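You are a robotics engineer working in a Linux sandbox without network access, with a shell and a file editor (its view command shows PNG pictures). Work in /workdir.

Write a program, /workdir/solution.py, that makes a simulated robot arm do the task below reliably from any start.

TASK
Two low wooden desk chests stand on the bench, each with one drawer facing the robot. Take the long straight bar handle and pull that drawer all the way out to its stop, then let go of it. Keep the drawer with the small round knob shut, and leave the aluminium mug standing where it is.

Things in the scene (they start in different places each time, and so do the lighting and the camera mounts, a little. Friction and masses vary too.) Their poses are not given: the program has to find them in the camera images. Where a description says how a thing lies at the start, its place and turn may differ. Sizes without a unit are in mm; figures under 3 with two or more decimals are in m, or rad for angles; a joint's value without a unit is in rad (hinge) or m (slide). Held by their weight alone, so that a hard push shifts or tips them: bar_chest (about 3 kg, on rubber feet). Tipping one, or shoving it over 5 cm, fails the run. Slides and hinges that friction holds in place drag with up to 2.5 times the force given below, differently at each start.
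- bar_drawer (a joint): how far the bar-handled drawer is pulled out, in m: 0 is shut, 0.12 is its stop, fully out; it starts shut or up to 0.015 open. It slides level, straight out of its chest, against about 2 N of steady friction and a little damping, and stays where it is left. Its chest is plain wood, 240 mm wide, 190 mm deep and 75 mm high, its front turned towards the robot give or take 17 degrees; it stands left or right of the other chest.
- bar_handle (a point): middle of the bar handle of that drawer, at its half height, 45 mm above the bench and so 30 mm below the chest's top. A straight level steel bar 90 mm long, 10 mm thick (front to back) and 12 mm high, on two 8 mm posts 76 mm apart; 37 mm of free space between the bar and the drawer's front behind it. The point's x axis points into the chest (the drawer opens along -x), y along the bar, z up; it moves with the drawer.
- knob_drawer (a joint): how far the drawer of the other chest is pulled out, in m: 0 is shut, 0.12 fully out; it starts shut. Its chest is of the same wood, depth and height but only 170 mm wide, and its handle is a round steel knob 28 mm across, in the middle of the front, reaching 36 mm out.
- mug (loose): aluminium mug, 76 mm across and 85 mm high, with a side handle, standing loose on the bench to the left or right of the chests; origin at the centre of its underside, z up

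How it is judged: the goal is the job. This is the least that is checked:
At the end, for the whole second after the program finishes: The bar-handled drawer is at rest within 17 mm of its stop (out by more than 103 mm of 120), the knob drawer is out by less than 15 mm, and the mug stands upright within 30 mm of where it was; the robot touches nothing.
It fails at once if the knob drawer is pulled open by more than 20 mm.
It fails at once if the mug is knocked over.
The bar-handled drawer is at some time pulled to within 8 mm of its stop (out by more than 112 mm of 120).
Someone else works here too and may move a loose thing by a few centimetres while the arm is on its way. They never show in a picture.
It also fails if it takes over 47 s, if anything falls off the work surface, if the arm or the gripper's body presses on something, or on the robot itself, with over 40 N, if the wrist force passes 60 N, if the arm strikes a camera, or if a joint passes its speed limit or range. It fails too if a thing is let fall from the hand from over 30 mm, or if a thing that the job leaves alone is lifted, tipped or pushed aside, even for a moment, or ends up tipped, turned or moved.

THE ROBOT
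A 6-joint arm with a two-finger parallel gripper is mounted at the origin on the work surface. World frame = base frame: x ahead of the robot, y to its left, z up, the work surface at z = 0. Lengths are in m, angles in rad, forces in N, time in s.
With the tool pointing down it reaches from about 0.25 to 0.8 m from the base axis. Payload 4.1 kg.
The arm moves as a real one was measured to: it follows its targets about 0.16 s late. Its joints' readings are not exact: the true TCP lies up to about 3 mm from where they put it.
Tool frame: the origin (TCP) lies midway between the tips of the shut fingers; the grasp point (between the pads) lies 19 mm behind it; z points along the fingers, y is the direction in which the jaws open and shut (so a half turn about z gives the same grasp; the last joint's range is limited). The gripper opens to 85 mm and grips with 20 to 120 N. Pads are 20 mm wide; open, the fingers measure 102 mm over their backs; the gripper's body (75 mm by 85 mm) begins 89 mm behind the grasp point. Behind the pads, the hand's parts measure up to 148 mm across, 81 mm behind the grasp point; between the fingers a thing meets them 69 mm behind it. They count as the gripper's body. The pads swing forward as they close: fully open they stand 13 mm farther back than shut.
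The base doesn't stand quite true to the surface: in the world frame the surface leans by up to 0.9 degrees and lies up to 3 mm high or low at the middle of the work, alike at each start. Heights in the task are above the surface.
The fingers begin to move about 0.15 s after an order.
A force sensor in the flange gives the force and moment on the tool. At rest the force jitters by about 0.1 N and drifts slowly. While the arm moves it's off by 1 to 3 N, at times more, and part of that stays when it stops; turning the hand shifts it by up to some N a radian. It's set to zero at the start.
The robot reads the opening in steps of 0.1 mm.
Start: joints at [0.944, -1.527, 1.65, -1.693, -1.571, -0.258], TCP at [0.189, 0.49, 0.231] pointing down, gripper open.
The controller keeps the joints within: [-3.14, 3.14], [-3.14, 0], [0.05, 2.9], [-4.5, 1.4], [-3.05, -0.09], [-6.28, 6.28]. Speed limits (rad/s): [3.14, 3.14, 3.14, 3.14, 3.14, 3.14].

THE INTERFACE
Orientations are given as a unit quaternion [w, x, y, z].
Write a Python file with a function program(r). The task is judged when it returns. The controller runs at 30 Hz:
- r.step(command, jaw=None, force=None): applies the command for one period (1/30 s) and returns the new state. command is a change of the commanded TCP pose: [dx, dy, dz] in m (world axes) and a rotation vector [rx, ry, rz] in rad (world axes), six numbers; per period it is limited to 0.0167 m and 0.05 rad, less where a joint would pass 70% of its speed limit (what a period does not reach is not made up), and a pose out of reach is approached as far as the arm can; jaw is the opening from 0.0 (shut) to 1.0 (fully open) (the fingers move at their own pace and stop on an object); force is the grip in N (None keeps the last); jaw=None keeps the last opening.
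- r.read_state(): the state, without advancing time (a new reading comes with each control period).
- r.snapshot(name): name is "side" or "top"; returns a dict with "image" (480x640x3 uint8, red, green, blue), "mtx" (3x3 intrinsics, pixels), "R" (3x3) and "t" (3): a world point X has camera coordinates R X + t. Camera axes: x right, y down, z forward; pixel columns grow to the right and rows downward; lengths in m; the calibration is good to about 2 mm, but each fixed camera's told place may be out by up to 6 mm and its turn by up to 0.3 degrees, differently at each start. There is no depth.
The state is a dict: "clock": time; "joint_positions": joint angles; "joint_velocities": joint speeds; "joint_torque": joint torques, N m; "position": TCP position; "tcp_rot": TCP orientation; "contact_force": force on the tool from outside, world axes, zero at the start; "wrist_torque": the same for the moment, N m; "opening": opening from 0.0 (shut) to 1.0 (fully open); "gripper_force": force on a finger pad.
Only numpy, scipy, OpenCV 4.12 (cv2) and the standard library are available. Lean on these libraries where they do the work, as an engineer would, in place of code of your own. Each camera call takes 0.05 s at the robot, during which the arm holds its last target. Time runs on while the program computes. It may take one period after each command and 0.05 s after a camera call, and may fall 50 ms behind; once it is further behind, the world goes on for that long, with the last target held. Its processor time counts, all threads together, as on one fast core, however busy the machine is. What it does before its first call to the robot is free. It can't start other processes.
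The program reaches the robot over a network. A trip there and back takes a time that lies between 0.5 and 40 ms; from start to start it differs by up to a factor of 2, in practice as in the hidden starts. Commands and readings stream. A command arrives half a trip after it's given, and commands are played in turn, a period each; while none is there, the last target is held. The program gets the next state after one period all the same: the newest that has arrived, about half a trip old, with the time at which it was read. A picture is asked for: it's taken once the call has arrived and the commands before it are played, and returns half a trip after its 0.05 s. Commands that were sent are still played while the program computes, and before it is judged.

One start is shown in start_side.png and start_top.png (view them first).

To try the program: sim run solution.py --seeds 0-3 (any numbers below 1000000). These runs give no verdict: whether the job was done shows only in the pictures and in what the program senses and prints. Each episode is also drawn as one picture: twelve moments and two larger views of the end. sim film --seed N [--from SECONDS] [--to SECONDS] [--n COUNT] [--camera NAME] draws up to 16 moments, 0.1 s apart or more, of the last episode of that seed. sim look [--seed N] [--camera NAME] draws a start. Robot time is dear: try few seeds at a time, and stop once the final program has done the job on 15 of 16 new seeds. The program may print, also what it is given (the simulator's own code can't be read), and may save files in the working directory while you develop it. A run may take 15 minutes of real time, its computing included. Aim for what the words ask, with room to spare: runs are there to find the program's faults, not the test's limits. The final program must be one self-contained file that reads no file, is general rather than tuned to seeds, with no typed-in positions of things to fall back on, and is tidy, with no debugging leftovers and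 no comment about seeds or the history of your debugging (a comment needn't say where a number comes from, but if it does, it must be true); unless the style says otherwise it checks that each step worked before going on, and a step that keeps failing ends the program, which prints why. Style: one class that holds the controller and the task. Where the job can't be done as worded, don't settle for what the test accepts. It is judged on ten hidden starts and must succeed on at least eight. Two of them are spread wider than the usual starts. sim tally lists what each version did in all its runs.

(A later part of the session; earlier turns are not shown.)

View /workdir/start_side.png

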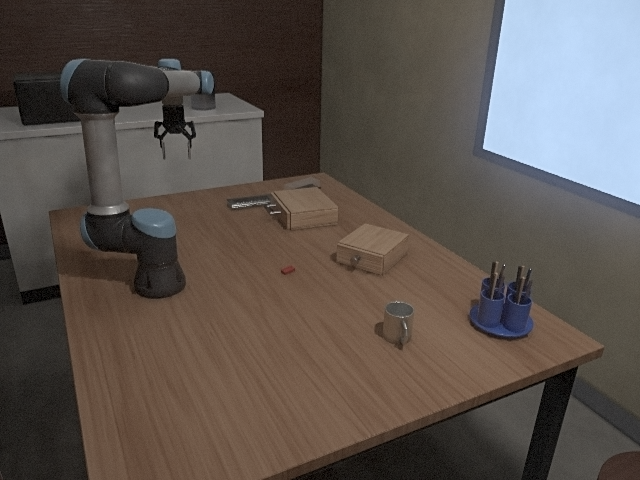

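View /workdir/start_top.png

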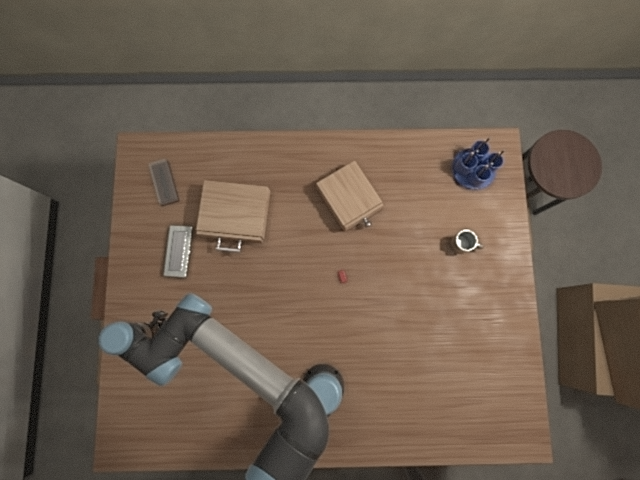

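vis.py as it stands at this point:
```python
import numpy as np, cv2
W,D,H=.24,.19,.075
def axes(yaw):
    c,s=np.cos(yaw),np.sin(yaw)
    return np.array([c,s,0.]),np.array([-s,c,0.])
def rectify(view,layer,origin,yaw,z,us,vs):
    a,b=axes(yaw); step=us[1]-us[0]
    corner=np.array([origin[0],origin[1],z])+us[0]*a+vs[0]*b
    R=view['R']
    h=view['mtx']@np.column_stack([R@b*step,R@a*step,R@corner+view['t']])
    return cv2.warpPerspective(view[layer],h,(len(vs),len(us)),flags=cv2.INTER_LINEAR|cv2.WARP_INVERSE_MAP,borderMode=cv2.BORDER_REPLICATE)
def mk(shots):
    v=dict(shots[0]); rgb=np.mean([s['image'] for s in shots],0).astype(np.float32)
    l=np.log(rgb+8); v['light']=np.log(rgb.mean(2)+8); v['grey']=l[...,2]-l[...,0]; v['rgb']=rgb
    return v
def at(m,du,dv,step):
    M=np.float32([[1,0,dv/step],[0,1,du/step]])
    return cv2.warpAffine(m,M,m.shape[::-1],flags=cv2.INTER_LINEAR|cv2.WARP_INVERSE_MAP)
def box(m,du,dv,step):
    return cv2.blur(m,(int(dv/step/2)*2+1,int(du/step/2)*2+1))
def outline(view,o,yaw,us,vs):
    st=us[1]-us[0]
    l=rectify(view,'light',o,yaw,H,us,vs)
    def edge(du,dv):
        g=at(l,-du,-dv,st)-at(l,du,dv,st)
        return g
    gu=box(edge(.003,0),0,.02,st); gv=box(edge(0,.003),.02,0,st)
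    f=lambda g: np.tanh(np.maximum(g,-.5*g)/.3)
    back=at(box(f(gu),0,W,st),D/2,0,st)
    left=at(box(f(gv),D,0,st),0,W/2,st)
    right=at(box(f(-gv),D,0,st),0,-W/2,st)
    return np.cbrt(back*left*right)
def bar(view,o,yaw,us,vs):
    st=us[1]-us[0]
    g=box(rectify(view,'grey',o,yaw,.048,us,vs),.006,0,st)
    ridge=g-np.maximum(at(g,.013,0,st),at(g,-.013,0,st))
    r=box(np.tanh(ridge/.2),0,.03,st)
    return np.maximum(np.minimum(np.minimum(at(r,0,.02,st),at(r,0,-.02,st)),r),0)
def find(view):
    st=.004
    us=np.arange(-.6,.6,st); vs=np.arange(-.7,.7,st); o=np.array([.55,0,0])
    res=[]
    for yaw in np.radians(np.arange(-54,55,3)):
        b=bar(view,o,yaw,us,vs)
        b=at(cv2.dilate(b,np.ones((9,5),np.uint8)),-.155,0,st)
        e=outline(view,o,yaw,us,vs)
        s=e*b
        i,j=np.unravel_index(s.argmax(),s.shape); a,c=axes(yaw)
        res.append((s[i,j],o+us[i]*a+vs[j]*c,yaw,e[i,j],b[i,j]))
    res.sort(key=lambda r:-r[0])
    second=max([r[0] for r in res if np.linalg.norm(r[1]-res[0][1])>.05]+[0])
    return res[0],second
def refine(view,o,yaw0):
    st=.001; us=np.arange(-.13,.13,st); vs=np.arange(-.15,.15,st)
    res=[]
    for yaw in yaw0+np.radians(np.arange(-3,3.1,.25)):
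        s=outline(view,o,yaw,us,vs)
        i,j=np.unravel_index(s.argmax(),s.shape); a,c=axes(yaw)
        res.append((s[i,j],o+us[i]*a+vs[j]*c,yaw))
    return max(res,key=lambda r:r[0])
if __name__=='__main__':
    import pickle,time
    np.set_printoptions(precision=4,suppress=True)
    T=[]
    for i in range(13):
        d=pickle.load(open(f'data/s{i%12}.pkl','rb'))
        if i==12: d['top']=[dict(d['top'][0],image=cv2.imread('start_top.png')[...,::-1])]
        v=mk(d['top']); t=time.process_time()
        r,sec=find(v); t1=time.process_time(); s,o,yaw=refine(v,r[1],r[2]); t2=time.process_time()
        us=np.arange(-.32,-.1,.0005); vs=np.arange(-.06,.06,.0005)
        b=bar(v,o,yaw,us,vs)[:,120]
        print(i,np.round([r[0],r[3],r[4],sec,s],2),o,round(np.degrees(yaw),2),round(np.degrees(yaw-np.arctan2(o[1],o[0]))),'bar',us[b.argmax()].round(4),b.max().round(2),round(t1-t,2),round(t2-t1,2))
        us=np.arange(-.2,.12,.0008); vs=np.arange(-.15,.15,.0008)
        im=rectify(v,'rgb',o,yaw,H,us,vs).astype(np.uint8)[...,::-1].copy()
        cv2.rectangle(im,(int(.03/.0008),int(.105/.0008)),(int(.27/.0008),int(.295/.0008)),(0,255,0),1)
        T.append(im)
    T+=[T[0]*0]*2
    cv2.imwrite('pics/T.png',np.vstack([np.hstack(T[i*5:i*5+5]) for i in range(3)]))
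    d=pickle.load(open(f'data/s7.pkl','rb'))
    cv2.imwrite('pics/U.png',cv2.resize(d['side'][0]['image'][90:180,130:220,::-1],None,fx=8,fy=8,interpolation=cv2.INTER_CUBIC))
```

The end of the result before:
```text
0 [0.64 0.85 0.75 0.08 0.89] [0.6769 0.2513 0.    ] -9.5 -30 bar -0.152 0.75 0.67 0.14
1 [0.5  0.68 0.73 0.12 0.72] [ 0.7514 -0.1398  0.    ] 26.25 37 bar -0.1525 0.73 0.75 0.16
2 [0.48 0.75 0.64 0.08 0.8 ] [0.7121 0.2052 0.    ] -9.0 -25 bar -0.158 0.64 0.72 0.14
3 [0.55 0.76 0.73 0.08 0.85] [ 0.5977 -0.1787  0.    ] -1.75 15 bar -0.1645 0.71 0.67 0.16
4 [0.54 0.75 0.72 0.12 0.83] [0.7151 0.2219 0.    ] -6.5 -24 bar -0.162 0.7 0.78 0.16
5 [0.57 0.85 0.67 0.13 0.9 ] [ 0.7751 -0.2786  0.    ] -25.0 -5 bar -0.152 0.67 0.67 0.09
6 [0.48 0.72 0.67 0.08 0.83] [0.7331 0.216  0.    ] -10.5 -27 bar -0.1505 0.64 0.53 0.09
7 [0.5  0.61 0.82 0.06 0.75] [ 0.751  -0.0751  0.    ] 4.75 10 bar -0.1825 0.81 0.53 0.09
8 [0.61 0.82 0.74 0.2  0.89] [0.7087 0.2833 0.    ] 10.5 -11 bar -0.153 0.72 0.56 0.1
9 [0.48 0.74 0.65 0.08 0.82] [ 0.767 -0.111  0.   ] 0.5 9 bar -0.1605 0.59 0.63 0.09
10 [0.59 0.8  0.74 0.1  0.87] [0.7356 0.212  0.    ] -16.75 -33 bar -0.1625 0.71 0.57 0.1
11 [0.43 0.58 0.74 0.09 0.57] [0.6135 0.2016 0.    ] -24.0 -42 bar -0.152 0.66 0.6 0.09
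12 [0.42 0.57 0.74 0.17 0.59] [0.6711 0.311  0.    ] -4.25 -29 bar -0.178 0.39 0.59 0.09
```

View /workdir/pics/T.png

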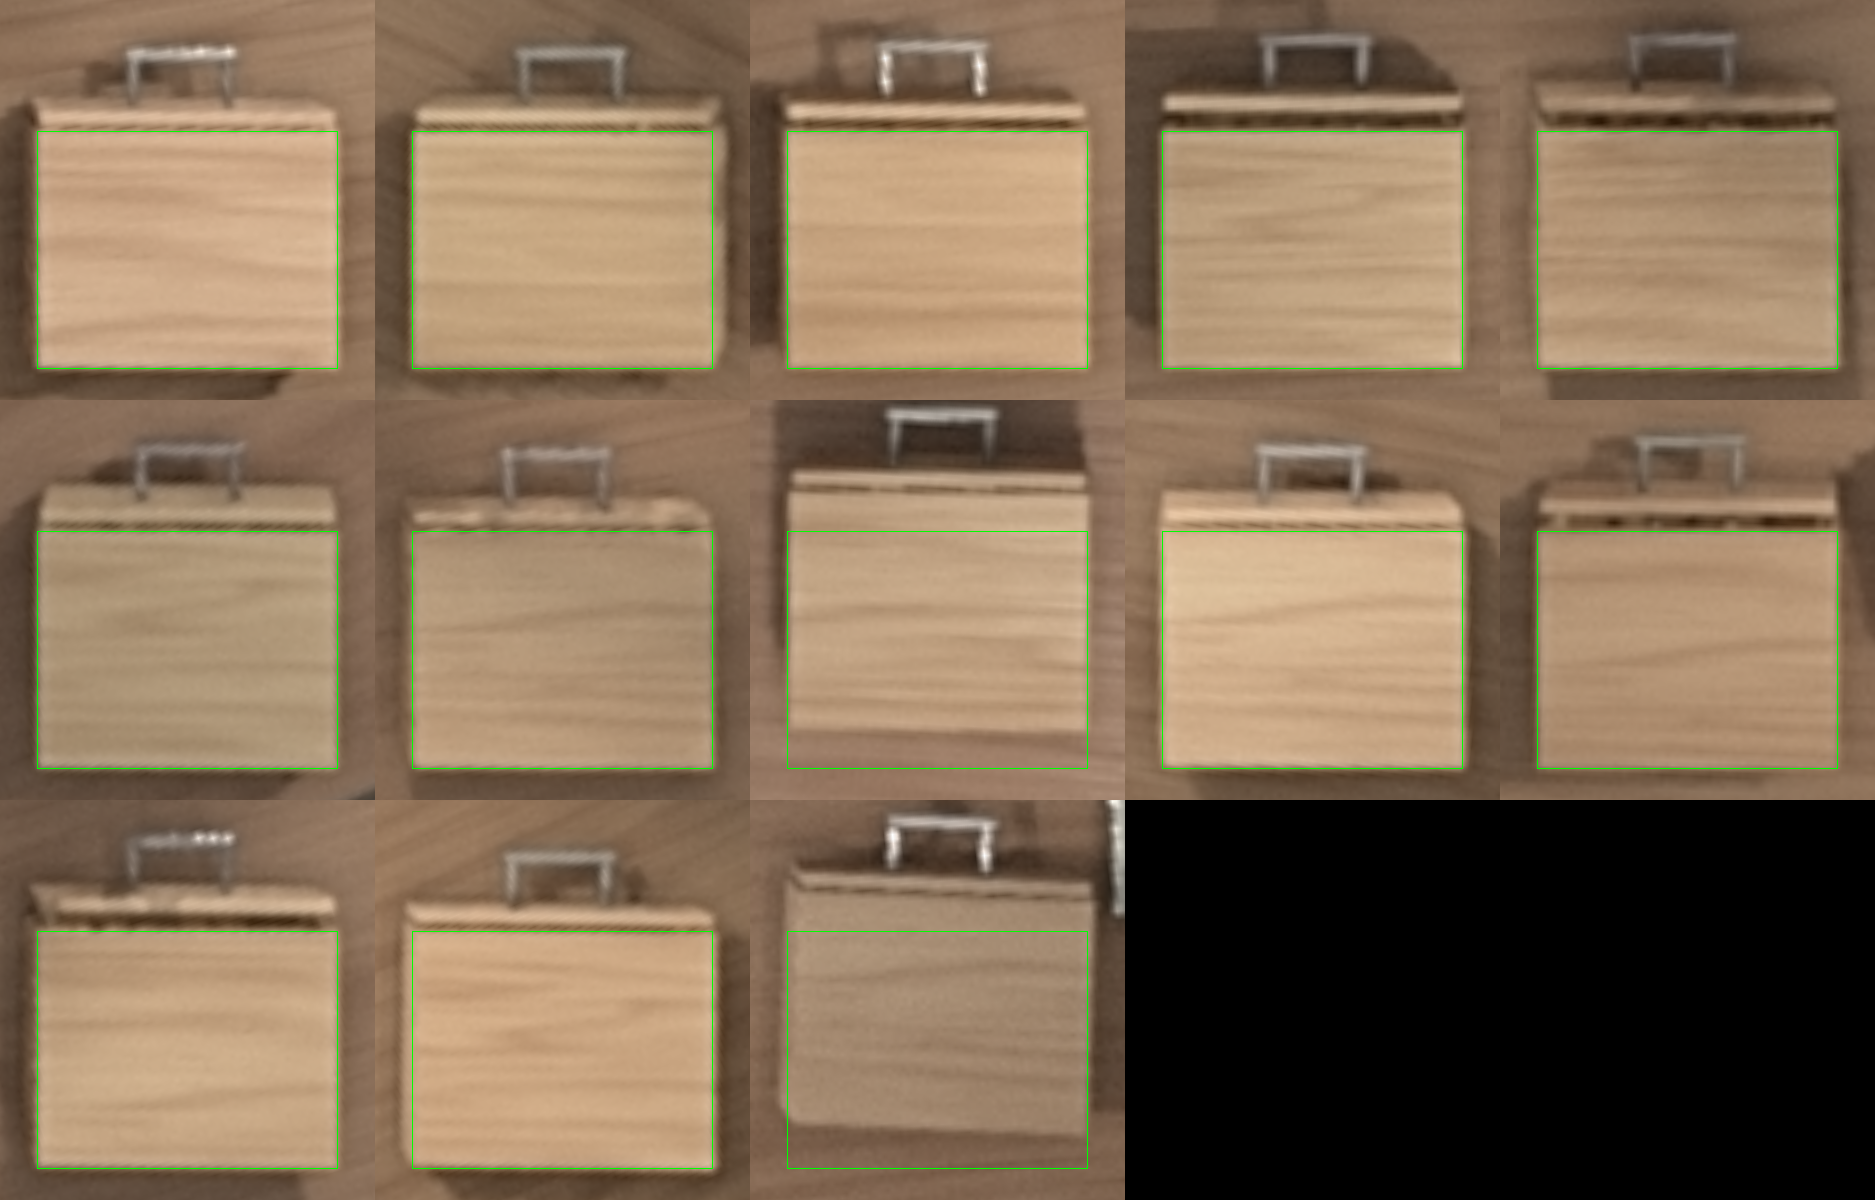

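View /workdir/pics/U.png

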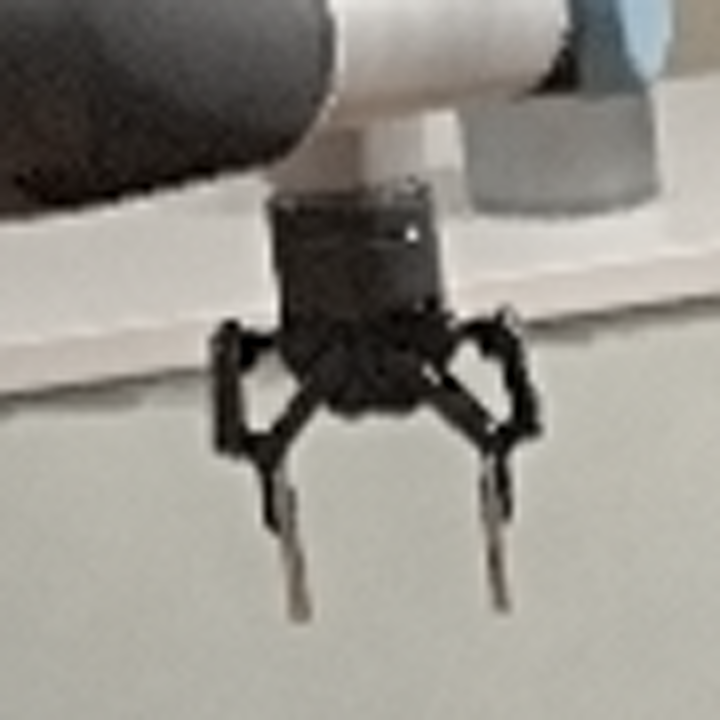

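```bash
cd /workdir; cat > solution.py <<'E'
"""Pull the bar-handled drawer out to its stop and let go of it.

The wide chest and its bar are found in the top camera's picture. The hand comes
down with one finger behind the bar, grips it, and pulls until it feels the stop.
A last picture confirms the result.

Chest axes: u points into the chest, v along the bar, z up.
"""
import cv2
import numpy as np
from scipy.spatial.transform import Rotation

# Chest and handle (m).
CHEST_WIDTH, CHEST_DEPTH, CHEST_HEIGHT = 0.240, 0.190, 0.075
BAR_HEIGHT, BAR_THICKNESS, BAR_GAP = 0.045, 0.010, 0.037
BAR_SHUT = 0.149            # chest centre to bar, drawer shut
TRAVEL = 0.120

# Hand (m, N).
JAW_SPAN, FINGER_THICKNESS = 0.085, 0.0085
ENTRY_OPENING, RELEASE_OPENING = 0.060, 0.038
GRIP_FORCE = 25.0

# TCP heights (m).
CRUISE_Z, HOVER_Z, GRASP_Z = 0.20, 0.095, 0.031

# Speeds (m/s, rad/s).
CRUISE_SPEED, TURN_SPEED, LIFT_SPEED = 0.35, 1.0, 0.12
PROBE_SPEED, PULL_SPEED, CREEP_SPEED = 0.015, 0.045, 0.008

# Force handling.
TOUCH_FORCE = 5.0           # N, ends a guarded descent
STOP_FORCE = 4.0            # N above the drawer's drag, marks the stop
JAM_FORCE = 15.0            # N, ends any pull
DEAD_BAND = 2.0             # N
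COMPLIANCE = 0.0003         # m/s per N

# Vision.
MIN_MATCH = 0.22
POSITION_DOUBT = 0.020      # m, camera and arm errors together

DT = 1 / 30
TIME_LIMIT = 47.0
UP = np.array([0.0, 0.0, 1.0])


class StepFailed(Exception):
    """A step did not work; the message says why."""


class DrawerOpener:
    """Perception, arm control and the task."""

    def __init__(self, robot):
        self.robot = robot
        self.state = robot.read_state()
        self.target = np.array(self.state["position"], float)
        self.target_rot = Rotation.from_quat(np.roll(self.state["tcp_rot"], -1))
        self.lookout = self.target.copy()
        self.view = None        # latest top picture, with its calibration
        self.centre = None      # middle of the chest, on the bench
        self.yaw = None         # direction of u
        self.extension = None   # how far the drawer is out

    # ------------------------------------------------------------ vision

    @staticmethod
    def axes(yaw):
        c, s = np.cos(yaw), np.sin(yaw)
        return np.array([c, s, 0.0]), np.array([-s, c, 0.0])

    @staticmethod
    def shifted(grid, du, dv, pitch):
        """The grid's value at an offset of (du, dv) from each cell."""
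        shift = np.float32([[1, 0, dv / pitch], [0, 1, du / pitch]])
        return cv2.warpAffine(grid, shift, grid.shape[::-1], borderMode=cv2.BORDER_REPLICATE,
                              flags=cv2.INTER_LINEAR | cv2.WARP_INVERSE_MAP)

    @staticmethod
    def averaged(grid, du, dv, pitch):
        """The grid's mean over a du by dv box about each cell."""
        return cv2.blur(grid, (int(dv / pitch / 2) * 2 + 1, int(du / pitch / 2) * 2 + 1))

    def photograph(self):
        """Average a few top pictures into a brightness and a greyness layer."""
        shots = [self.robot.snapshot("top") for _ in range(2)]
        rgb = np.mean([shot["image"] for shot in shots], axis=0).astype(np.float32) + 8
        self.view = dict(shots[0], light=np.log(rgb.mean(axis=2)),
                         grey=np.log(rgb[..., 2] / rgb[..., 0]))

    def rectified(self, layer, origin, yaw, z, us, vs):
        """A layer resampled on the level plane at height z: rows us, columns vs."""
        u, v = self.axes(yaw)
        pitch, rot = us[1] - us[0], self.view["R"]
        corner = origin + us[0] * u + vs[0] * v + z * UP
        homography = self.view["mtx"] @ np.column_stack(
            [rot @ v * pitch, rot @ u * pitch, rot @ corner + self.view["t"]])
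        return cv2.warpPerspective(self.view[layer], homography, (len(vs), len(us)),
                                   borderMode=cv2.BORDER_REPLICATE,
                                   flags=cv2.INTER_LINEAR | cv2.WARP_INVERSE_MAP)

    def outline_match(self, origin, yaw, us, vs):
        """Per cell, 0 to 1: how well the wide chest's back and side edges fit about it."""
        pitch = us[1] - us[0]
        light = self.rectified("light", origin, yaw, CHEST_HEIGHT, us, vs)

        def edge(nu, nv, distance, length):
            drop = (self.shifted(light, -0.003 * nu, -0.003 * nv, pitch)
                    - self.shifted(light, 0.003 * nu, 0.003 * nv, pitch))
            drop = self.averaged(drop, 0.02 * abs(nv), 0.02 * abs(nu), pitch)
            strength = np.tanh(np.maximum(drop, -0.5 * drop) / 0.3)  # the top is mostly the lighter
            strength = self.averaged(strength, length * abs(nv), length * abs(nu), pitch)
            return self.shifted(strength, distance * nu, distance * nv, pitch)

        return np.cbrt(edge(1, 0, CHEST_DEPTH / 2, CHEST_WIDTH)
                       * edge(0, 1, CHEST_WIDTH / 2, CHEST_DEPTH)
                       * edge(0, -1, CHEST_WIDTH / 2, CHEST_DEPTH))

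    def bar_match(self, origin, yaw, us, vs):
        """Per cell, 0 to 1: how well a thin grey line, too long for the knob, fits on it."""
        pitch = us[1] - us[0]
        grey = self.rectified("grey", origin, yaw, BAR_HEIGHT + 0.003, us, vs)
        grey = self.averaged(grey, 0.006, 0, pitch)
        flanks = np.maximum(self.shifted(grey, 0.013, 0, pitch), self.shifted(grey, -0.013, 0, pitch))
        ridge = self.averaged(np.tanh((grey - flanks) / 0.2), 0, 0.03, pitch)
        pieces = [self.shifted(ridge, 0, dv, pitch) for dv in (-0.02, 0.0, 0.02)]
        return np.maximum(np.min(pieces, axis=0), 0)

    def chest_match(self, origin, yaw, us, vs):
        """Per cell, 0 to 1: the outline, with a bar before it anywhere along the travel."""
        pitch = us[1] - us[0]
        window = np.ones((int((TRAVEL + 0.02) / pitch) | 1, 5), np.uint8)
        bar = cv2.dilate(self.bar_match(origin, yaw, us, vs), window)
        bar = self.shifted(bar, -BAR_SHUT - TRAVEL / 2, 0, pitch)
        return self.outline_match(origin, yaw, us, vs) * bar

    def best_pose(self, match, origin, yaws, reach, border, pitch):
        """Score, centre and yaw of the best match within `reach` of the origin."""
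        span = np.arange(-reach - border, reach + border, pitch)
        inner = np.abs(span) <= reach
        poses = []
        for yaw in yaws:
            scores = match(origin, yaw, span, span)[np.ix_(inner, inner)]
            _, score, _, (col, row) = cv2.minMaxLoc(scores)
            u, v = self.axes(yaw)
            poses.append((score, origin + span[inner][row] * u + span[inner][col] * v, yaw))
        return max(poses, key=lambda pose: pose[0])

    def locate(self, origin, yaws, reach):
        """Find the chest near the origin, and measure how far its drawer is out."""
        for _ in range(3):
            self.photograph()
            score, centre, yaw = self.best_pose(self.chest_match, origin, yaws, reach, 0.30, 0.004)
            if score > MIN_MATCH:
                break
        else:
            raise StepFailed(f"no chest with a bar handle in view (best match {score:.2f})")
        _, self.centre, self.yaw = self.best_pose(
            self.outline_match, centre, yaw + np.radians(np.arange(-3, 3.1, 0.25)), 0.012, 0.14, 0.001)
        us = np.arange(-0.04 - TRAVEL, 0.03, 0.001) - BAR_SHUT
        vs = np.arange(-0.06, 0.06, 0.001)
        bar = self.bar_match(self.centre, self.yaw, us, vs)[:, len(vs) // 2]
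        self.extension = -us[bar.argmax()] - BAR_SHUT
        print(f"chest at ({self.centre[0]:.3f}, {self.centre[1]:.3f}), "
              f"turned {np.degrees(self.yaw):.1f} deg, match {score:.2f}, "
              f"drawer out {1000 * self.extension:.0f} mm")

    def search(self):
        """Look for the chest over all the bench ahead of the robot."""
        self.locate(np.array([0.6, 0.0, 0.0]), np.radians(np.arange(-60, 61, 4)), 0.55)

    def relocate(self):
        """Look again from the start position, where the arm hides nothing."""
        self.move(np.append(self.target[:2], CRUISE_Z), CRUISE_SPEED)
        self.move(self.lookout, CRUISE_SPEED)
        self.locate(self.centre, self.yaw + np.radians(np.arange(-18, 19, 3)), 0.12)

    # ------------------------------------------------------------ arm control

    def step(self, shift=(0, 0, 0), turn=(0, 0, 0), opening=None):
        jaw = None if opening is None else opening / JAW_SPAN
        self.state = self.robot.step(np.concatenate([shift, turn]), jaw=jaw, force=GRIP_FORCE)
        self.target = self.target + shift
        self.target_rot = Rotation.from_rotvec(turn) * self.target_rot

    def force(self):
        return np.asarray(self.state["contact_force"])

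    def opening(self):
        return self.state["opening"] * JAW_SPAN

    def wait(self, seconds):
        """Hold still; returns the mean force over the last few periods."""
        forces = []
        for _ in range(round(seconds / DT)):
            self.step()
            forces.append(self.force())
        return np.mean(forces[-4:], axis=0)

    def move(self, goal, speed, rot=None, opening=None):
        """Smooth straight move of the commanded pose."""
        shift = goal - self.target
        turn = np.zeros(3) if rot is None else (rot * self.target_rot.inv()).as_rotvec()
        seconds = np.pi / 2 * max(np.linalg.norm(shift) / speed, np.linalg.norm(turn) / TURN_SPEED)
        periods = max(int(np.ceil(seconds / DT)), 8)
        for share in np.diff((1 - np.cos(np.linspace(0, np.pi, periods + 1))) / 2):
            self.step(share * shift, share * turn, opening)

    def give_way(self, load, axes):
        """One period's shift that yields to the load along the given axes."""
        parts = np.array(axes) @ load
        excess = parts - np.clip(parts, -DEAD_BAND, DEAD_BAND)
        return COMPLIANCE * DT * np.clip(excess, -20, 20) @ np.array(axes)

    # ------------------------------------------------------------ task

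    def entry_point(self):
        """Where the open hand's far finger is in the middle of the gap behind the bar."""
        u, _ = self.axes(self.yaw)
        gap_middle = (BAR_THICKNESS + BAR_GAP) / 2 - BAR_SHUT - self.extension
        return self.centre + (gap_middle - (ENTRY_OPENING + FINGER_THICKNESS) / 2) * u

    def approach(self):
        """Bring the open hand above the bar, jaws across it."""
        u, v = self.axes(self.yaw)
        rot = Rotation.from_matrix(np.column_stack([v, u, -UP]))
        self.move(self.entry_point() + CRUISE_Z * UP, CRUISE_SPEED, rot, ENTRY_OPENING)
        self.move(self.entry_point() + HOVER_Z * UP, CRUISE_SPEED / 2)
        self.wait(0.4)
        miss = np.linalg.norm(self.state["position"] - self.target)
        if miss > 0.004:
            raise StepFailed(f"the hand stopped {1000 * miss:.0f} mm from its place above the bar")

    def descend(self):
        """Lower the hand to grasp height; returns the height of a touch on the way, or None."""
        rest = self.wait(0.3)
        while self.state["position"][2] > GRASP_Z + 0.001:
            self.step(-np.clip(self.target[2] - GRASP_Z, 0, PROBE_SPEED * DT) * UP)
            if np.linalg.norm(self.force() - rest) > TOUCH_FORCE:
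                height = self.state["position"][2]
                self.step((height + 0.002 - self.target[2]) * UP)
                return height
            self.check_time(3.0)
        return None

    def straddle(self):
        """Get a finger down behind the bar, sidestepping whatever it lands on."""
        u, _ = self.axes(self.yaw)
        for _ in range(3):
            height = self.descend()
            if height is None:
                return
            on_bar = height < (BAR_HEIGHT + CHEST_HEIGHT) / 2
            print(f"touched the {'bar' if on_bar else 'chest'} at z = {1000 * height:.0f} mm")
            self.move(self.target + 0.005 * UP, LIFT_SPEED)
            self.move(self.target + (0.014 if on_bar else -0.014) * u, LIFT_SPEED)
            self.wait(0.2)
        raise StepFailed("the finger did not find the gap behind the bar")

    def grasp(self):
        """Close slowly, yielding to the bar; returns the force reading of the free hand."""
        u, v = self.axes(self.yaw)
        rest = self.wait(0.3)
        for opening in np.concatenate([np.linspace(ENTRY_OPENING, 0, 36), np.zeros(12)]):
            self.step(self.give_way(self.force() - rest, [u, v, UP]), opening=opening)
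        if not self.holding():
            raise StepFailed(f"the jaws closed to {1000 * self.opening():.1f} mm, not on the bar")
        return rest

    def holding(self):
        return abs(self.opening() - BAR_THICKNESS) < 0.005

    def pull(self, rest):
        """Draw the drawer out, creeping over the last stretch, until the stop is felt."""
        u, v = self.axes(self.yaw)
        stop = self.centre - (BAR_SHUT + TRAVEL) * u
        speed, drags = 0.0, []
        while True:
            left = (self.target - stop) @ u
            wanted = np.clip(3 * (left - POSITION_DOUBT), CREEP_SPEED, PULL_SPEED)
            speed = min(wanted, speed + 0.1 * DT)
            self.step(-speed * DT * u + self.give_way(self.force() - rest, [v, UP]))
            drags.append((self.force() - rest) @ u)
            near = left < POSITION_DOUBT
            rise = drags[-1] - np.median(drags[-30:])
            if not self.holding():
                raise StepFailed("the bar slipped from the jaws")
            if near and (rise > STOP_FORCE or drags[-1] > JAM_FORCE):
                break
            if drags[-1] > JAM_FORCE:
                raise StepFailed(f"the drawer jammed {1000 * left:.0f} mm short of its stop")
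            if left < -POSITION_DOUBT:
                raise StepFailed("no stop was felt at the end of the travel")
            self.check_time(3.0)
        # The arm lags: take back the lead that the commanded pose still has.
        self.step((self.state["position"] - self.target) @ u * u)
        for _ in range(15):
            self.step(self.give_way(self.force() - rest, [u, v, UP]))
        print(f"felt the stop {-1000 * left:+.0f} mm from where it was expected")

    def let_go(self):
        """Open the jaws enough to clear the bar and lift the hand out."""
        for opening in np.linspace(self.opening(), max(self.opening(), RELEASE_OPENING), 12):
            self.step(opening=opening)
        self.wait(0.4)
        if self.opening() < RELEASE_OPENING - 0.005:
            raise StepFailed("the jaws did not open")
        self.move(np.append(self.target[:2], max(self.target[2], HOVER_Z)), LIFT_SPEED)

    def check_time(self, needed):
        if self.state["clock"] + needed > TIME_LIMIT - 2.0:
            raise StepFailed("out of time")

    def attempt(self):
        """One try at the job, ending with the hand clear of the drawer."""
        try:
            self.approach()
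            self.straddle()
            self.pull(self.grasp())
        except StepFailed as failure:
            print(f"attempt failed: {failure}")
        self.let_go()

    def run(self):
        self.search()
        for _ in range(3):
            self.check_time(15.0)
            self.attempt()
            self.check_time(3.0)
            self.relocate()
            if self.extension > TRAVEL - 0.005:
                print("done: the drawer is out at its stop")
                return
        raise StepFailed("the drawer is still not out after three attempts")


def program(r):
    try:
        DrawerOpener(r).run()
    except StepFailed as failure:
        print(f"giving up: {failure}")
E
cat > mkdev.py <<'E'
import sys
extra=open(sys.argv[1]).read() if len(sys.argv)>1 else ''
open('dev.py','w').write(open('solution.py').read()+'''
import pickle,sys as _s
class Log:
    def __init__(s,r): s.r=r; s.rows=[]; s.shots=[]
    def read_state(s): return s.r.read_state()
    def snapshot(s,n):
        x=s.r.snapshot(n); s.shots.append((n,len(s.rows),x)); return x
    def step(s,c,jaw=None,force=None):
        st=s.r.step(c,jaw=jaw,force=force); f=_s._getframe(2); n=f.f_code.co_name
        if n in('wait','move'): n=f.f_back.f_code.co_name+'.'+n
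        s.rows.append((n,np.array(c),st)); return st
_p=program
def program(r):
    L=Log(r)
    try: _p(L)
    finally:
        k=int(abs(L.shots[0][2]['t'].sum())*1e9)%1000000
        print('log',k); pickle.dump((L.rows,L.shots),open(f'/workdir/data/r{k}.pkl','wb'))
'''+extra)
E
cat > off.py <<'E'
import pickle,time,numpy as np,cv2
from solution import *
class R:
    def __init__(s,d): s.d=d;s.i=0
    def read_state(s): return s.d['state']
    def snapshot(s,n): s.i+=1; return s.d[n][s.i%len(s.d[n])]
for i in range(13):
    d=pickle.load(open(f'data/s{i%12}.pkl','rb'))
    if i==12: d['top']=[dict(d['top'][0],image=cv2.imread('start_top.png')[...,::-1])]
    t=time.process_time(); DrawerOpener(R(d)).search()
print(time.process_time()-t)
E
python3 off.py
cat > hov.py <<'E'
_a=DrawerOpener.approach
def _ap(s):
    _a(s); s.robot.snapshot('top'); s.robot.snapshot('side')
DrawerOpener.approach=_ap
E
python3 mkdev.py hov.py; sim run dev.py --seeds 0-1
```

```text
chest at (0.677, 0.252), turned -9.5 deg, match 0.62, drawer out 3 mm
chest at (0.751, -0.139), turned 26.3 deg, match 0.46, drawer out 4 mm
chest at (0.712, 0.205), turned -9.0 deg, match 0.48, drawer out 9 mm
chest at (0.598, -0.179), turned -1.8 deg, match 0.55, drawer out 16 mm
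chest at (0.715, 0.222), turned -6.5 deg, match 0.50, drawer out 13 mm
chest at (0.775, -0.280), turned -25.0 deg, match 0.54, drawer out 4 mm
chest at (0.734, 0.216), turned -10.5 deg, match 0.50, drawer out 2 mm
chest at (0.720, -0.078), turned 4.5 deg, match 0.56, drawer out 2 mm
chest at (0.708, 0.283), turned 10.5 deg, match 0.57, drawer out 3 mm
chest at (0.767, -0.111), turned 0.5 deg, match 0.49, drawer out 12 mm
chest at (0.736, 0.212), turned -16.8 deg, match 0.59, drawer out 14 mm
chest at (0.614, 0.201), turned -24.0 deg, match 0.43, drawer out 4 mm
chest at (0.639, 0.313), turned -5.8 deg, match 0.39, drawer out -3 mm
1.6376238600000015
seed 0: ran (22.65 s, 0.81 s of it while the program computed)
  peaks (forces smoothed over 0.04 s; joint_speed as a share of its limit): {'wrist_N': 11.59, 'joint_speed': 0.25}
  printed:
    chest at (0.677, 0.252), turned -9.5 deg, match 0.62, drawer out 3 mm
    felt the stop +9 mm from where it was expected
    chest at (0.677, 0.252), turned -9.2 deg, match 0.67, drawer out 122 mm
    done: the drawer is out at its stop
    log 613908
seed 1: ran (26.07 s, 0.69 s of it while the program computed)
  peaks (forces smoothed over 0.04 s; joint_speed as a share of its limit): {'wrist_N': 10.78, 'joint_speed': 0.37}
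  printed:
    chest at (0.751, -0.139), turned 26.3 deg, match 0.46, drawer out 4 mm
    felt the stop +4 mm from where it was expected
    chest at (0.751, -0.139), turned 26.3 deg, match 0.54, drawer out 120 mm
    done: the drawer is out at its stop
    log 854462
seed 0 drawn, picture: /workdir/pics/film_14_0.png
seed 1 drawn, picture: /workdir/pics/film_14_1.png
2 run
```

View /workdir/pics/film_14_0.png

```bash
cd /workdir; cat > pl.py <<'E'
import pickle,sys,numpy as np,cv2
from scipy.spatial.transform import Rotation as Ro
np.set_printoptions(precision=1,suppress=True,linewidth=150)
rows,shots=pickle.load(open(f'data/r{sys.argv[1]}.pkl','rb'))
M=Ro.from_quat(np.roll(rows[-1][2]['tcp_rot'],-1)).as_matrix(); A=np.array([M[:,1],M[:,0],[0,0,1]])
tg=rows[0][2]['position']+np.cumsum([r[1][:3] for r in rows],0)
ev=int(sys.argv[2]); t0,t1=map(float,sys.argv[3:5])
for i,(n,c,s) in enumerate(rows):
    if i%ev==0 and t0<s['clock']<t1: print(f"{s['clock']:.2f} {n:16}",A@s['position']*1e3,A@(tg[i]-s['position'])*1e3,A@s['contact_force'],round(s['opening']*85,1),round(s['gripper_force'],1))
E
python3 pl.py 613908 4 2.5 19; python3 -c "
import pickle,numpy as np,cv2
o=[]
for k in(613908,854462):
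    rows,shots=pickle.load(open(f'data/r{k}.pkl','rb'))
    o.append(np.hstack([shots[i][2]['image'][...,::-1] for i in(2,3,4)]))
cv2.imwrite('pics/T.png',np.vstack(o))"
```

View /workdir/pics/T.png

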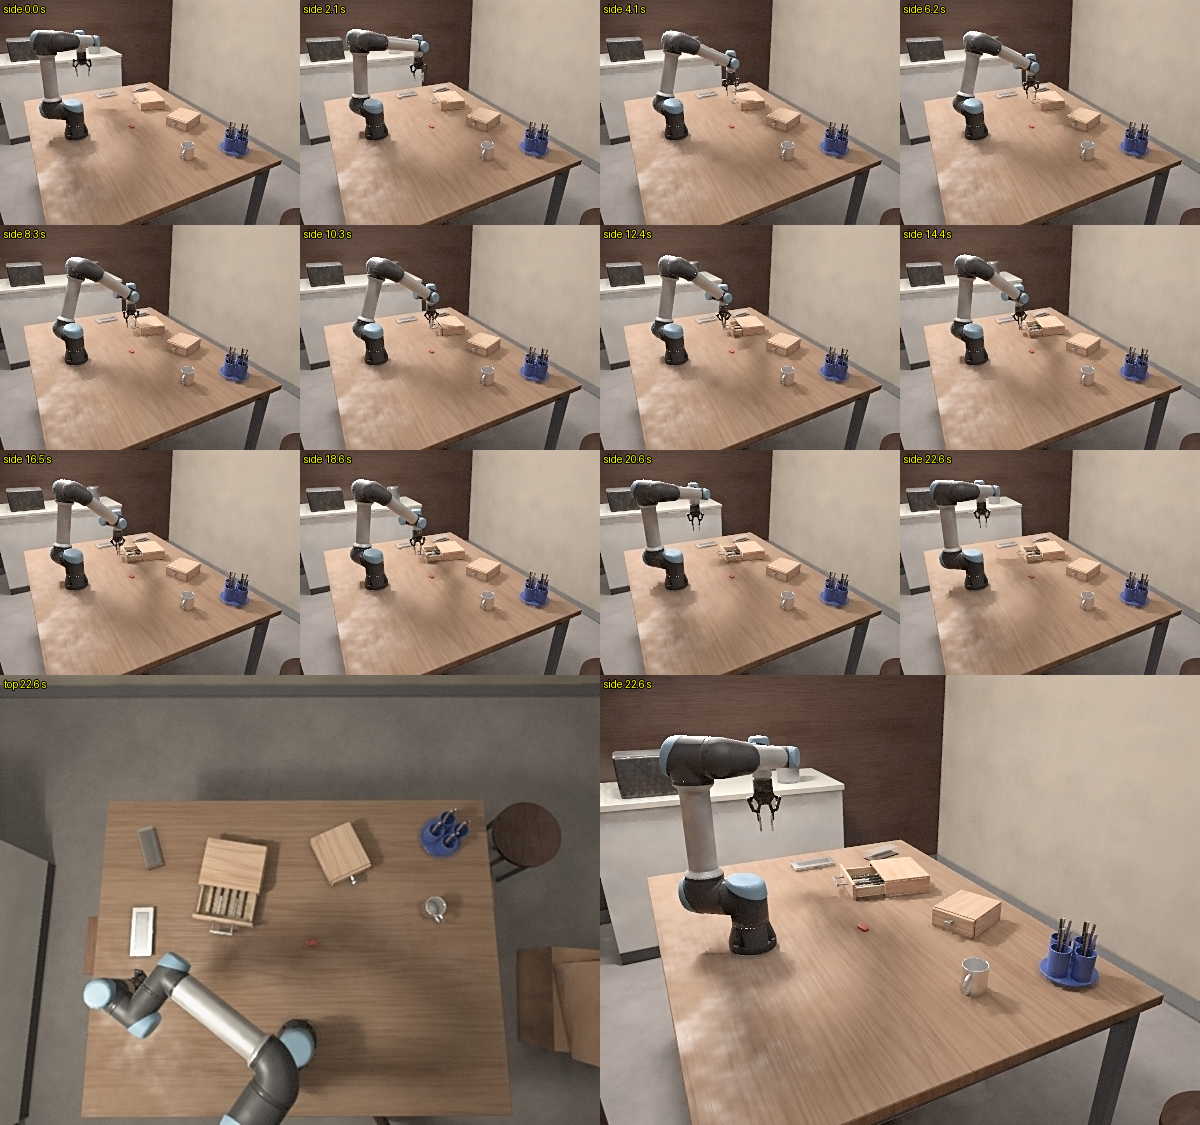

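```text
2.52 approach.move    [452.6 364.6 200.9] [10.9 -4.8 -0.9] [-1.4 -0.4 -0.2] 60.0 0.0
2.65 approach.move    [460.9 360.9 200. ] [ 2.6 -1.1 -4.9] [-1. -0. -0.] 60.0 0.0
2.78 approach.move    [463.  360.1 196.2] [  0.4  -0.2 -14.7] [-1.1  0.2 -0.2] 60.0 0.0
2.92 approach.move    [463.5 360.  185.3] [ -0.1  -0.1 -23.7] [-1.   0.3  0.5] 60.0 0.0
3.05 approach.move    [463.7 360.  167.6] [ -0.2  -0.1 -28.6] [-1.3 -0.6  0.9] 60.0 0.0
3.18 approach.move    [463.7 359.9 146.2] [ -0.2  -0.1 -28.2] [-1.6 -0.5 -0.1] 60.0 0.0
3.32 approach.move    [463.6 359.9 125.1] [ -0.2  -0.1 -22.6] [-1.  -0.9 -0.1] 60.0 0.0
3.45 approach.move    [463.5 359.8 108.2] [ -0.   -0.  -12.9] [-1.8 -0.   0.3] 60.0 0.0
3.58 approach.wait    [463.3 359.8  98.5] [ 0.1  0.1 -3.5] [-1.5 -0.2 -0.3] 60.0 0.0
3.72 approach.wait    [463.4 359.8  95.7] [ 0.1  0.  -0.7] [-1.7  0.1 -0.2] 60.0 0.0
3.85 approach.wait    [463.4 359.8  95.1] [ 0.   0.  -0.1] [-1.7 -0.1  0.1] 60.0 0.0
4.13 descend.wait     [463.4 359.8  95. ] [-0.  0. -0.] [-1.5 -0.3  0.5] 60.0 0.0
4.27 descend.wait     [463.4 359.8  95. ] [ 0. -0. -0.] [-1.7  0.   0.2] 60.0 0.0
4.40 descend          [463.4 359.8  95. ] [ 0. -0. -1.] [-1.8 -0.   0.4] 60.0 0.0
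4.53 descend          [463.5 359.8  94.3] [-0.  -0.  -2.3] [-1.7  0.1  0.1] 60.0 0.0
4.67 descend          [463.4 359.8  92.6] [-0.  -0.  -2.6] [-1.7 -0.4 -0.1] 60.0 0.0
4.80 descend          [463.4 359.8  90.7] [ 0.  -0.  -2.7] [-1.6  0.  -0. ] 60.0 0.0
4.93 descend          [463.4 359.8  88.7] [ 0.  -0.  -2.7] [-1.5  0.4  0.2] 60.0 0.0
5.07 descend          [463.4 359.8  86.7] [ 0.  -0.  -2.7] [-1.5 -0.3  0. ] 60.0 0.0
5.20 descend          [463.4 359.8  84.7] [-0.  -0.  -2.7] [-1.9 -0.4  0. ] 60.0 0.0
5.33 descend          [463.4 359.8  82.7] [-0.  -0.  -2.7] [-1.6 -0.1  0.1] 60.0 0.0
5.47 descend          [463.4 359.8  80.7] [-0.  -0.  -2.7] [-1.7 -0.   0.4] 60.0 0.0
5.60 descend          [463.4 359.8  78.7] [ 0.  -0.  -2.7] [-1.8 -0.3  0.2] 60.0 0.0
5.73 descend          [463.4 359.8  76.7] [ 0.  -0.  -2.7] [-1.2 -0.2  0.9] 60.0 0.0
5.87 descend          [463.4 359.8  74.7] [-0.   0.  -2.7] [-1.4  0.   0.4] 60.0 0.0
6.00 descend          [463.4 359.8  72.7] [-0.  -0.  -2.7] [-1.1  0.3  0.5] 60.0 0.0
6.13 descend          [463.4 359.8  70.7] [-0.  -0.  -2.7] [-1.8 -0.1  0.1] 60.0 0.0
6.27 descend          [463.4 359.8  68.7] [ 0.  -0.  -2.7] [-1.6 -0.4  0.1] 60.0 0.0
6.40 descend          [463.4 359.8  66.7] [ 0.  -0.  -2.7] [-1.6 -0.2  0.1] 60.0 0.0
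6.53 descend          [463.4 359.8  64.7] [ 0.  -0.  -2.7] [-1.7 -0.3  0.5] 60.0 0.0
6.67 descend          [463.4 359.8  62.7] [-0.  -0.  -2.7] [-1.4 -0.   0.2] 60.0 0.0
6.80 descend          [463.4 359.8  60.7] [-0.  -0.  -2.7] [-1.9  0.1  0.4] 60.0 0.0
6.93 descend          [463.4 359.8  58.7] [-0.  -0.  -2.7] [-1.6  0.2  0.6] 60.0 0.0
7.07 descend          [463.4 359.8  56.7] [ 0.  -0.  -2.7] [-1.8 -0.1  0.3] 60.0 0.0
7.20 descend          [463.4 359.8  54.7] [ 0.   0.  -2.7] [-1.6  0.4  0.2] 60.0 0.0
7.33 descend          [463.4 359.8  52.7] [ 0.  -0.  -2.7] [-1.6 -0.1 -0. ] 60.0 0.0
7.47 descend          [463.4 359.8  50.7] [-0.  -0.  -2.7] [-1.4 -0.2  0.1] 60.0 0.0
7.60 descend          [463.4 359.8  48.7] [ 0.  -0.  -2.7] [-1.4  0.1  0.2] 60.0 0.0
7.73 descend          [463.4 359.8  46.7] [-0.  -0.  -2.7] [-1.5  0.4  0.3] 60.0 0.0
7.87 descend          [463.4 359.8  44.7] [ 0.  -0.  -2.7] [-1.4  0.   0.5] 60.0 0.0
8.00 descend          [463.4 359.8  42.7] [ 0.  -0.  -2.7] [-1.7  0.   0.4] 60.0 0.0
8.13 descend          [463.4 359.8  40.7] [-0.   0.  -2.7] [-1.4 -0.1 -0. ] 60.0 0.0
8.27 descend          [463.4 359.8  38.7] [ 0.  -0.  -2.7] [-1.7  0.1  0.4] 60.0 0.0
8.40 descend          [463.4 359.8  36.7] [-0.  -0.  -2.7] [-1.7 -0.3  0.5] 60.0 0.0
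8.53 descend          [463.4 359.8  34.7] [ 0.  -0.  -2.7] [-1.6  0.3  0.2] 60.0 0.0
8.67 descend          [463.4 359.8  32.7] [-0.  -0.  -1.7] [-1.7 -0.4  0. ] 60.0 0.0
8.80 grasp.wait       [463.4 359.8  31.4] [ 0.   0.  -0.4] [-1.4 -0.   0.2] 60.0 0.0
8.93 grasp.wait       [463.4 359.8  31.1] [ 0.  -0.  -0.1] [-1.9 -0.   0.1] 60.0 0.0
9.07 grasp            [463.4 359.8  31. ] [ 0.  0. -0.] [-1.6 -0.1  0.1] 60.0 0.0
9.20 grasp            [463.4 359.8  31. ] [ 0.  0. -0.] [-1.7 -0.   0.2] 60.0 0.0
9.33 grasp            [463.4 359.8  31. ] [-0.  0. -0.] [-1.6  0.1  0.2] 55.3 0.0
9.47 grasp            [463.4 359.8  31. ] [ 0. -0. -0.] [-1.6 -0.2  0.3] 48.4 0.0
9.60 grasp            [463.4 359.8  31. ] [ 0. -0. -0.] [-1.6 -0.1  0.3] 41.6 0.0
9.73 grasp            [463.4 359.8  31. ] [ 0. -0. -0.] [-1.7  0.   0.1] 34.7 0.0
9.87 grasp            [463.4 359.8  31. ] [ 0. -0. -0.] [-1.7 -0.2  0. ] 27.8 0.0
10.00 grasp            [463.4 359.8  31. ] [ 0. -0. -0.] [-1.4 -0.2  0.3] 21.0 0.0
10.13 grasp            [463.8 359.8  31.1] [-0.3 -0.  -0.1] [-0.5 -0.  -0.1] 14.1 0.3
10.27 grasp            [463.7 359.8  31.2] [-0.3 -0.  -0.2] [-1.  -0.1  2.3] 8.4 25.8
10.40 grasp            [463.7 359.8  31.2] [-0.3 -0.  -0.2] [-0.6 -0.1  1.9] 8.4 25.7
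10.53 grasp            [463.7 359.8  31.2] [-0.3 -0.  -0.2] [-0.4  0.   1.9] 8.4 25.7
10.67 pull             [463.7 359.8  31.2] [-0.4 -0.  -0.2] [-0.4  0.   2. ] 8.4 25.7
10.80 pull             [463.6 359.9  31.3] [-1.8 -0.1 -0.2] [1.  0.5 0.7] 8.4 25.6
10.93 pull             [462.5 359.9  31.2] [-4.1 -0.1 -0.2] [1.3 0.7 0.2] 8.4 25.6
11.07 pull             [459.7 359.9  31.2] [-6.4 -0.1 -0.2] [ 1.4  1.1 -0.2] 8.4 25.6
11.20 pull             [455.2 359.9  31.1] [-7.8 -0.  -0.1] [ 1.1  1.2 -1.4] 8.4 25.4
11.33 pull             [449.5 359.9  31.1] [-8.2 -0.  -0.1] [ 1.   0.8 -1.9] 8.4 25.4
11.47 pull             [443.5 359.8  31. ] [-8.2 -0.  -0.1] [ 1.2  0.9 -3. ] 8.4 25.3
11.60 pull             [437.5 359.8  31. ] [-8.2 -0.  -0. ] [ 1.1  1.1 -2.6] 8.4 25.3
11.73 pull             [431.5 359.8  30.9] [-8.2 -0.  -0. ] [ 2.1  0.9 -3. ] 8.4 25.2
11.87 pull             [425.5 359.8  30.9] [-8.1 -0.  -0. ] [ 0.9  0.8 -3.4] 8.4 25.2
12.00 pull             [419.5 359.8  30.8] [-8.1 -0.  -0. ] [ 1.6  0.9 -3.7] 8.4 25.2
12.13 pull             [413.5 359.8  30.7] [-8.1 -0.  -0. ] [ 1.4  1.  -3.7] 8.4 25.2
12.27 pull             [407.5 359.8  30.7] [-8.1 -0.  -0. ] [ 0.9  1.  -3.5] 8.4 25.2
12.40 pull             [401.5 359.8  30.6] [-8.1  0.  -0. ] [ 0.8  1.1 -3.6] 8.4 25.2
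12.53 pull             [395.5 359.8  30.5] [-7.6  0.  -0. ] [ 1.3  1.8 -3.1] 8.4 25.2
12.67 pull             [389.9 359.8  30.5] [-5.7  0.  -0. ] [ 0.8  0.5 -3.5] 8.4 25.2
12.80 pull             [385.7 359.8  30.4] [-4.  0. -0.] [ 1.2  1.2 -3. ] 8.4 25.2
12.93 pull             [382.9 359.9  30.4] [-2.7 -0.  -0.1] [ 1.   0.8 -2.3] 8.4 25.3
13.07 pull             [381.  359.9  30.4] [-1.9 -0.  -0.1] [ 1.6  1.  -2. ] 8.4 25.3
13.20 pull             [379.7 359.9  30.4] [-1.7 -0.  -0. ] [ 1.2  0.9 -1.8] 8.4 25.4
13.33 pull             [378.6 359.9  30.3] [-1.6 -0.  -0. ] [ 0.8  0.7 -2.2] 8.4 25.4
13.47 pull             [377.5 359.9  30.3] [-1.6 -0.  -0. ] [ 0.7  1.  -2.1] 8.4 25.4
13.60 pull             [376.5 359.9  30.3] [-1.6 -0.  -0. ] [ 0.9  0.7 -2. ] 8.4 25.4
13.73 pull             [375.4 359.9  30.3] [-1.6 -0.  -0.1] [ 1.4  0.9 -1.9] 8.4 25.4
13.87 pull             [374.3 359.9  30.3] [-1.6 -0.  -0. ] [ 0.9  0.8 -1.7] 8.4 25.4
14.00 pull             [373.3 359.9  30.3] [-1.6 -0.  -0. ] [ 1.1  1.1 -1.8] 8.4 25.4
14.13 pull             [372.2 359.9  30.3] [-1.6 -0.  -0. ] [ 1.1  1.  -2.1] 8.4 25.4
14.27 pull             [371.1 359.9  30.3] [-1.6 -0.  -0. ] [ 0.7  0.5 -2. ] 8.4 25.4
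14.40 pull             [370.1 359.9  30.3] [-1.6 -0.  -0. ] [ 1.4  0.6 -2.3] 8.4 25.3
14.53 pull             [369.  359.9  30.2] [-1.6 -0.  -0. ] [ 1.4  0.8 -1.8] 8.4 25.3
14.67 pull             [367.9 359.9  30.2] [-1.6 -0.  -0. ] [ 1.2  0.6 -2. ] 8.4 25.3
14.80 pull             [366.9 359.9  30.2] [-1.6  0.  -0. ] [ 1.1  0.6 -2.2] 8.4 25.3
14.93 pull             [365.8 359.9  30.2] [-1.6  0.  -0.1] [ 1.3  0.7 -2.2] 8.4 25.3
15.07 pull             [364.7 359.9  30.2] [-1.6 -0.  -0.1] [ 1.   0.8 -1.9] 8.4 25.3
15.20 pull             [363.7 359.9  30.2] [-1.6  0.  -0. ] [ 0.9  0.3 -1.8] 8.4 25.3
15.33 pull             [362.6 359.9  30.2] [-1.6  0.  -0. ] [ 1.1  0.8 -2.1] 8.4 25.3
15.47 pull             [361.5 359.9  30.1] [-1.6  0.  -0. ] [ 1.1  0.6 -2.2] 8.4 25.3
15.60 pull             [360.5 359.9  30.1] [-1.6  0.  -0.1] [ 1.3  0.1 -1.9] 8.4 25.3
15.73 pull             [359.4 359.9  30.1] [-1.6  0.  -0. ] [ 1.6  0.9 -1.9] 8.4 25.3
15.87 pull             [358.3 359.9  30.1] [-1.6  0.  -0. ] [ 1.  1. -2.] 8.4 25.3
16.00 pull             [357.3 359.9  30.1] [-1.6  0.  -0.1] [ 1.2  0.9 -1.8] 8.4 25.3
16.13 pull             [356.2 359.9  30.1] [-1.6  0.  -0. ] [ 1.   0.8 -2. ] 8.4 25.3
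16.27 pull             [355.1 359.9  30.1] [-1.6  0.  -0. ] [ 1.2  0.4 -1.7] 8.4 25.3
16.40 pull             [354.1 359.9  30.1] [-1.6  0.  -0. ] [ 0.7  0.4 -2. ] 8.4 25.3
16.53 pull             [353.  359.8  30.1] [-1.6  0.  -0. ] [ 1.   0.7 -1.9] 8.4 25.3
16.67 pull             [351.9 359.8  30. ] [-1.6  0.  -0. ] [ 1.1  0.9 -2. ] 8.4 25.3
16.80 pull             [350.9 359.9  30. ] [-1.6  0.  -0. ] [ 1.3  0.8 -2.1] 8.4 25.3
16.93 pull             [349.8 359.8  30. ] [-1.7  0.  -0.1] [ 4.2  0.8 -3.2] 8.4 25.2
17.07 pull             [349.6 359.7  30.1] [ 0.4  0.1 -0.3] [ 8.2  0.8 -6.7] 8.4 24.9
17.20 pull             [349.9 359.7  29.9] [ 0.2  0.1 -0.2] [-0.4 -1.3  1. ] 8.4 25.7
17.33 pull             [350.  359.8  29.8] [ 0.2  0.1 -0.1] [-3.7 -2.1  3.7] 8.4 26.0
17.47 pull             [350.  359.8  29.9] [ 0.1  0.1 -0. ] [-3.5 -2.5  3.7] 8.4 26.0
17.60 let_go           [350.  359.8  29.9] [ 0.1  0.1 -0. ] [-3.4 -2.3  2.8] 8.4 25.9
17.73 let_go           [350.  359.7  29.9] [ 0.1  0.1 -0. ] [-1.6 -0.6 -0.8] 10.4 0.1
17.87 let_go           [350.1 359.8  29.9] [ 0.  0. -0.] [-1.4 -0.4  0. ] 21.1 0.0
18.00 let_go.wait      [350.1 359.8  29.8] [0. 0. 0.] [-1.3  0.1  0.1] 31.8 0.0
18.13 let_go.wait      [350.1 359.8  29.8] [-0.  0.  0.] [-1.4 -0.1  0.2] 38.0 0.0
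18.27 let_go.wait      [350.1 359.8  29.8] [0. 0. 0.] [-1.5  0.1 -0.2] 38.0 0.0
18.40 let_go.move      [350.1 359.8  29.9] [0.  0.  2.1] [-1.2 -0.1 -0.2] 38.0 0.0
18.53 let_go.move      [350.  359.8  31.6] [0.1 0.1 9.3] [-1.5 -0.1 -0.1] 38.0 0.0
18.67 let_go.move      [350.  359.8  38.4] [ 0.1  0.1 16.2] [-1.8 -0.2 -1.2] 38.0 0.0
18.80 let_go.move      [350.1 359.8  50.5] [-0.   0.  19.8] [-1.8  0.5 -0.5] 38.0 0.0
18.93 let_go.move      [350.2 359.9  65.2] [-0.1 -0.1 18.9] [-1.4  0.4 -1. ] 38.0 0.0
```

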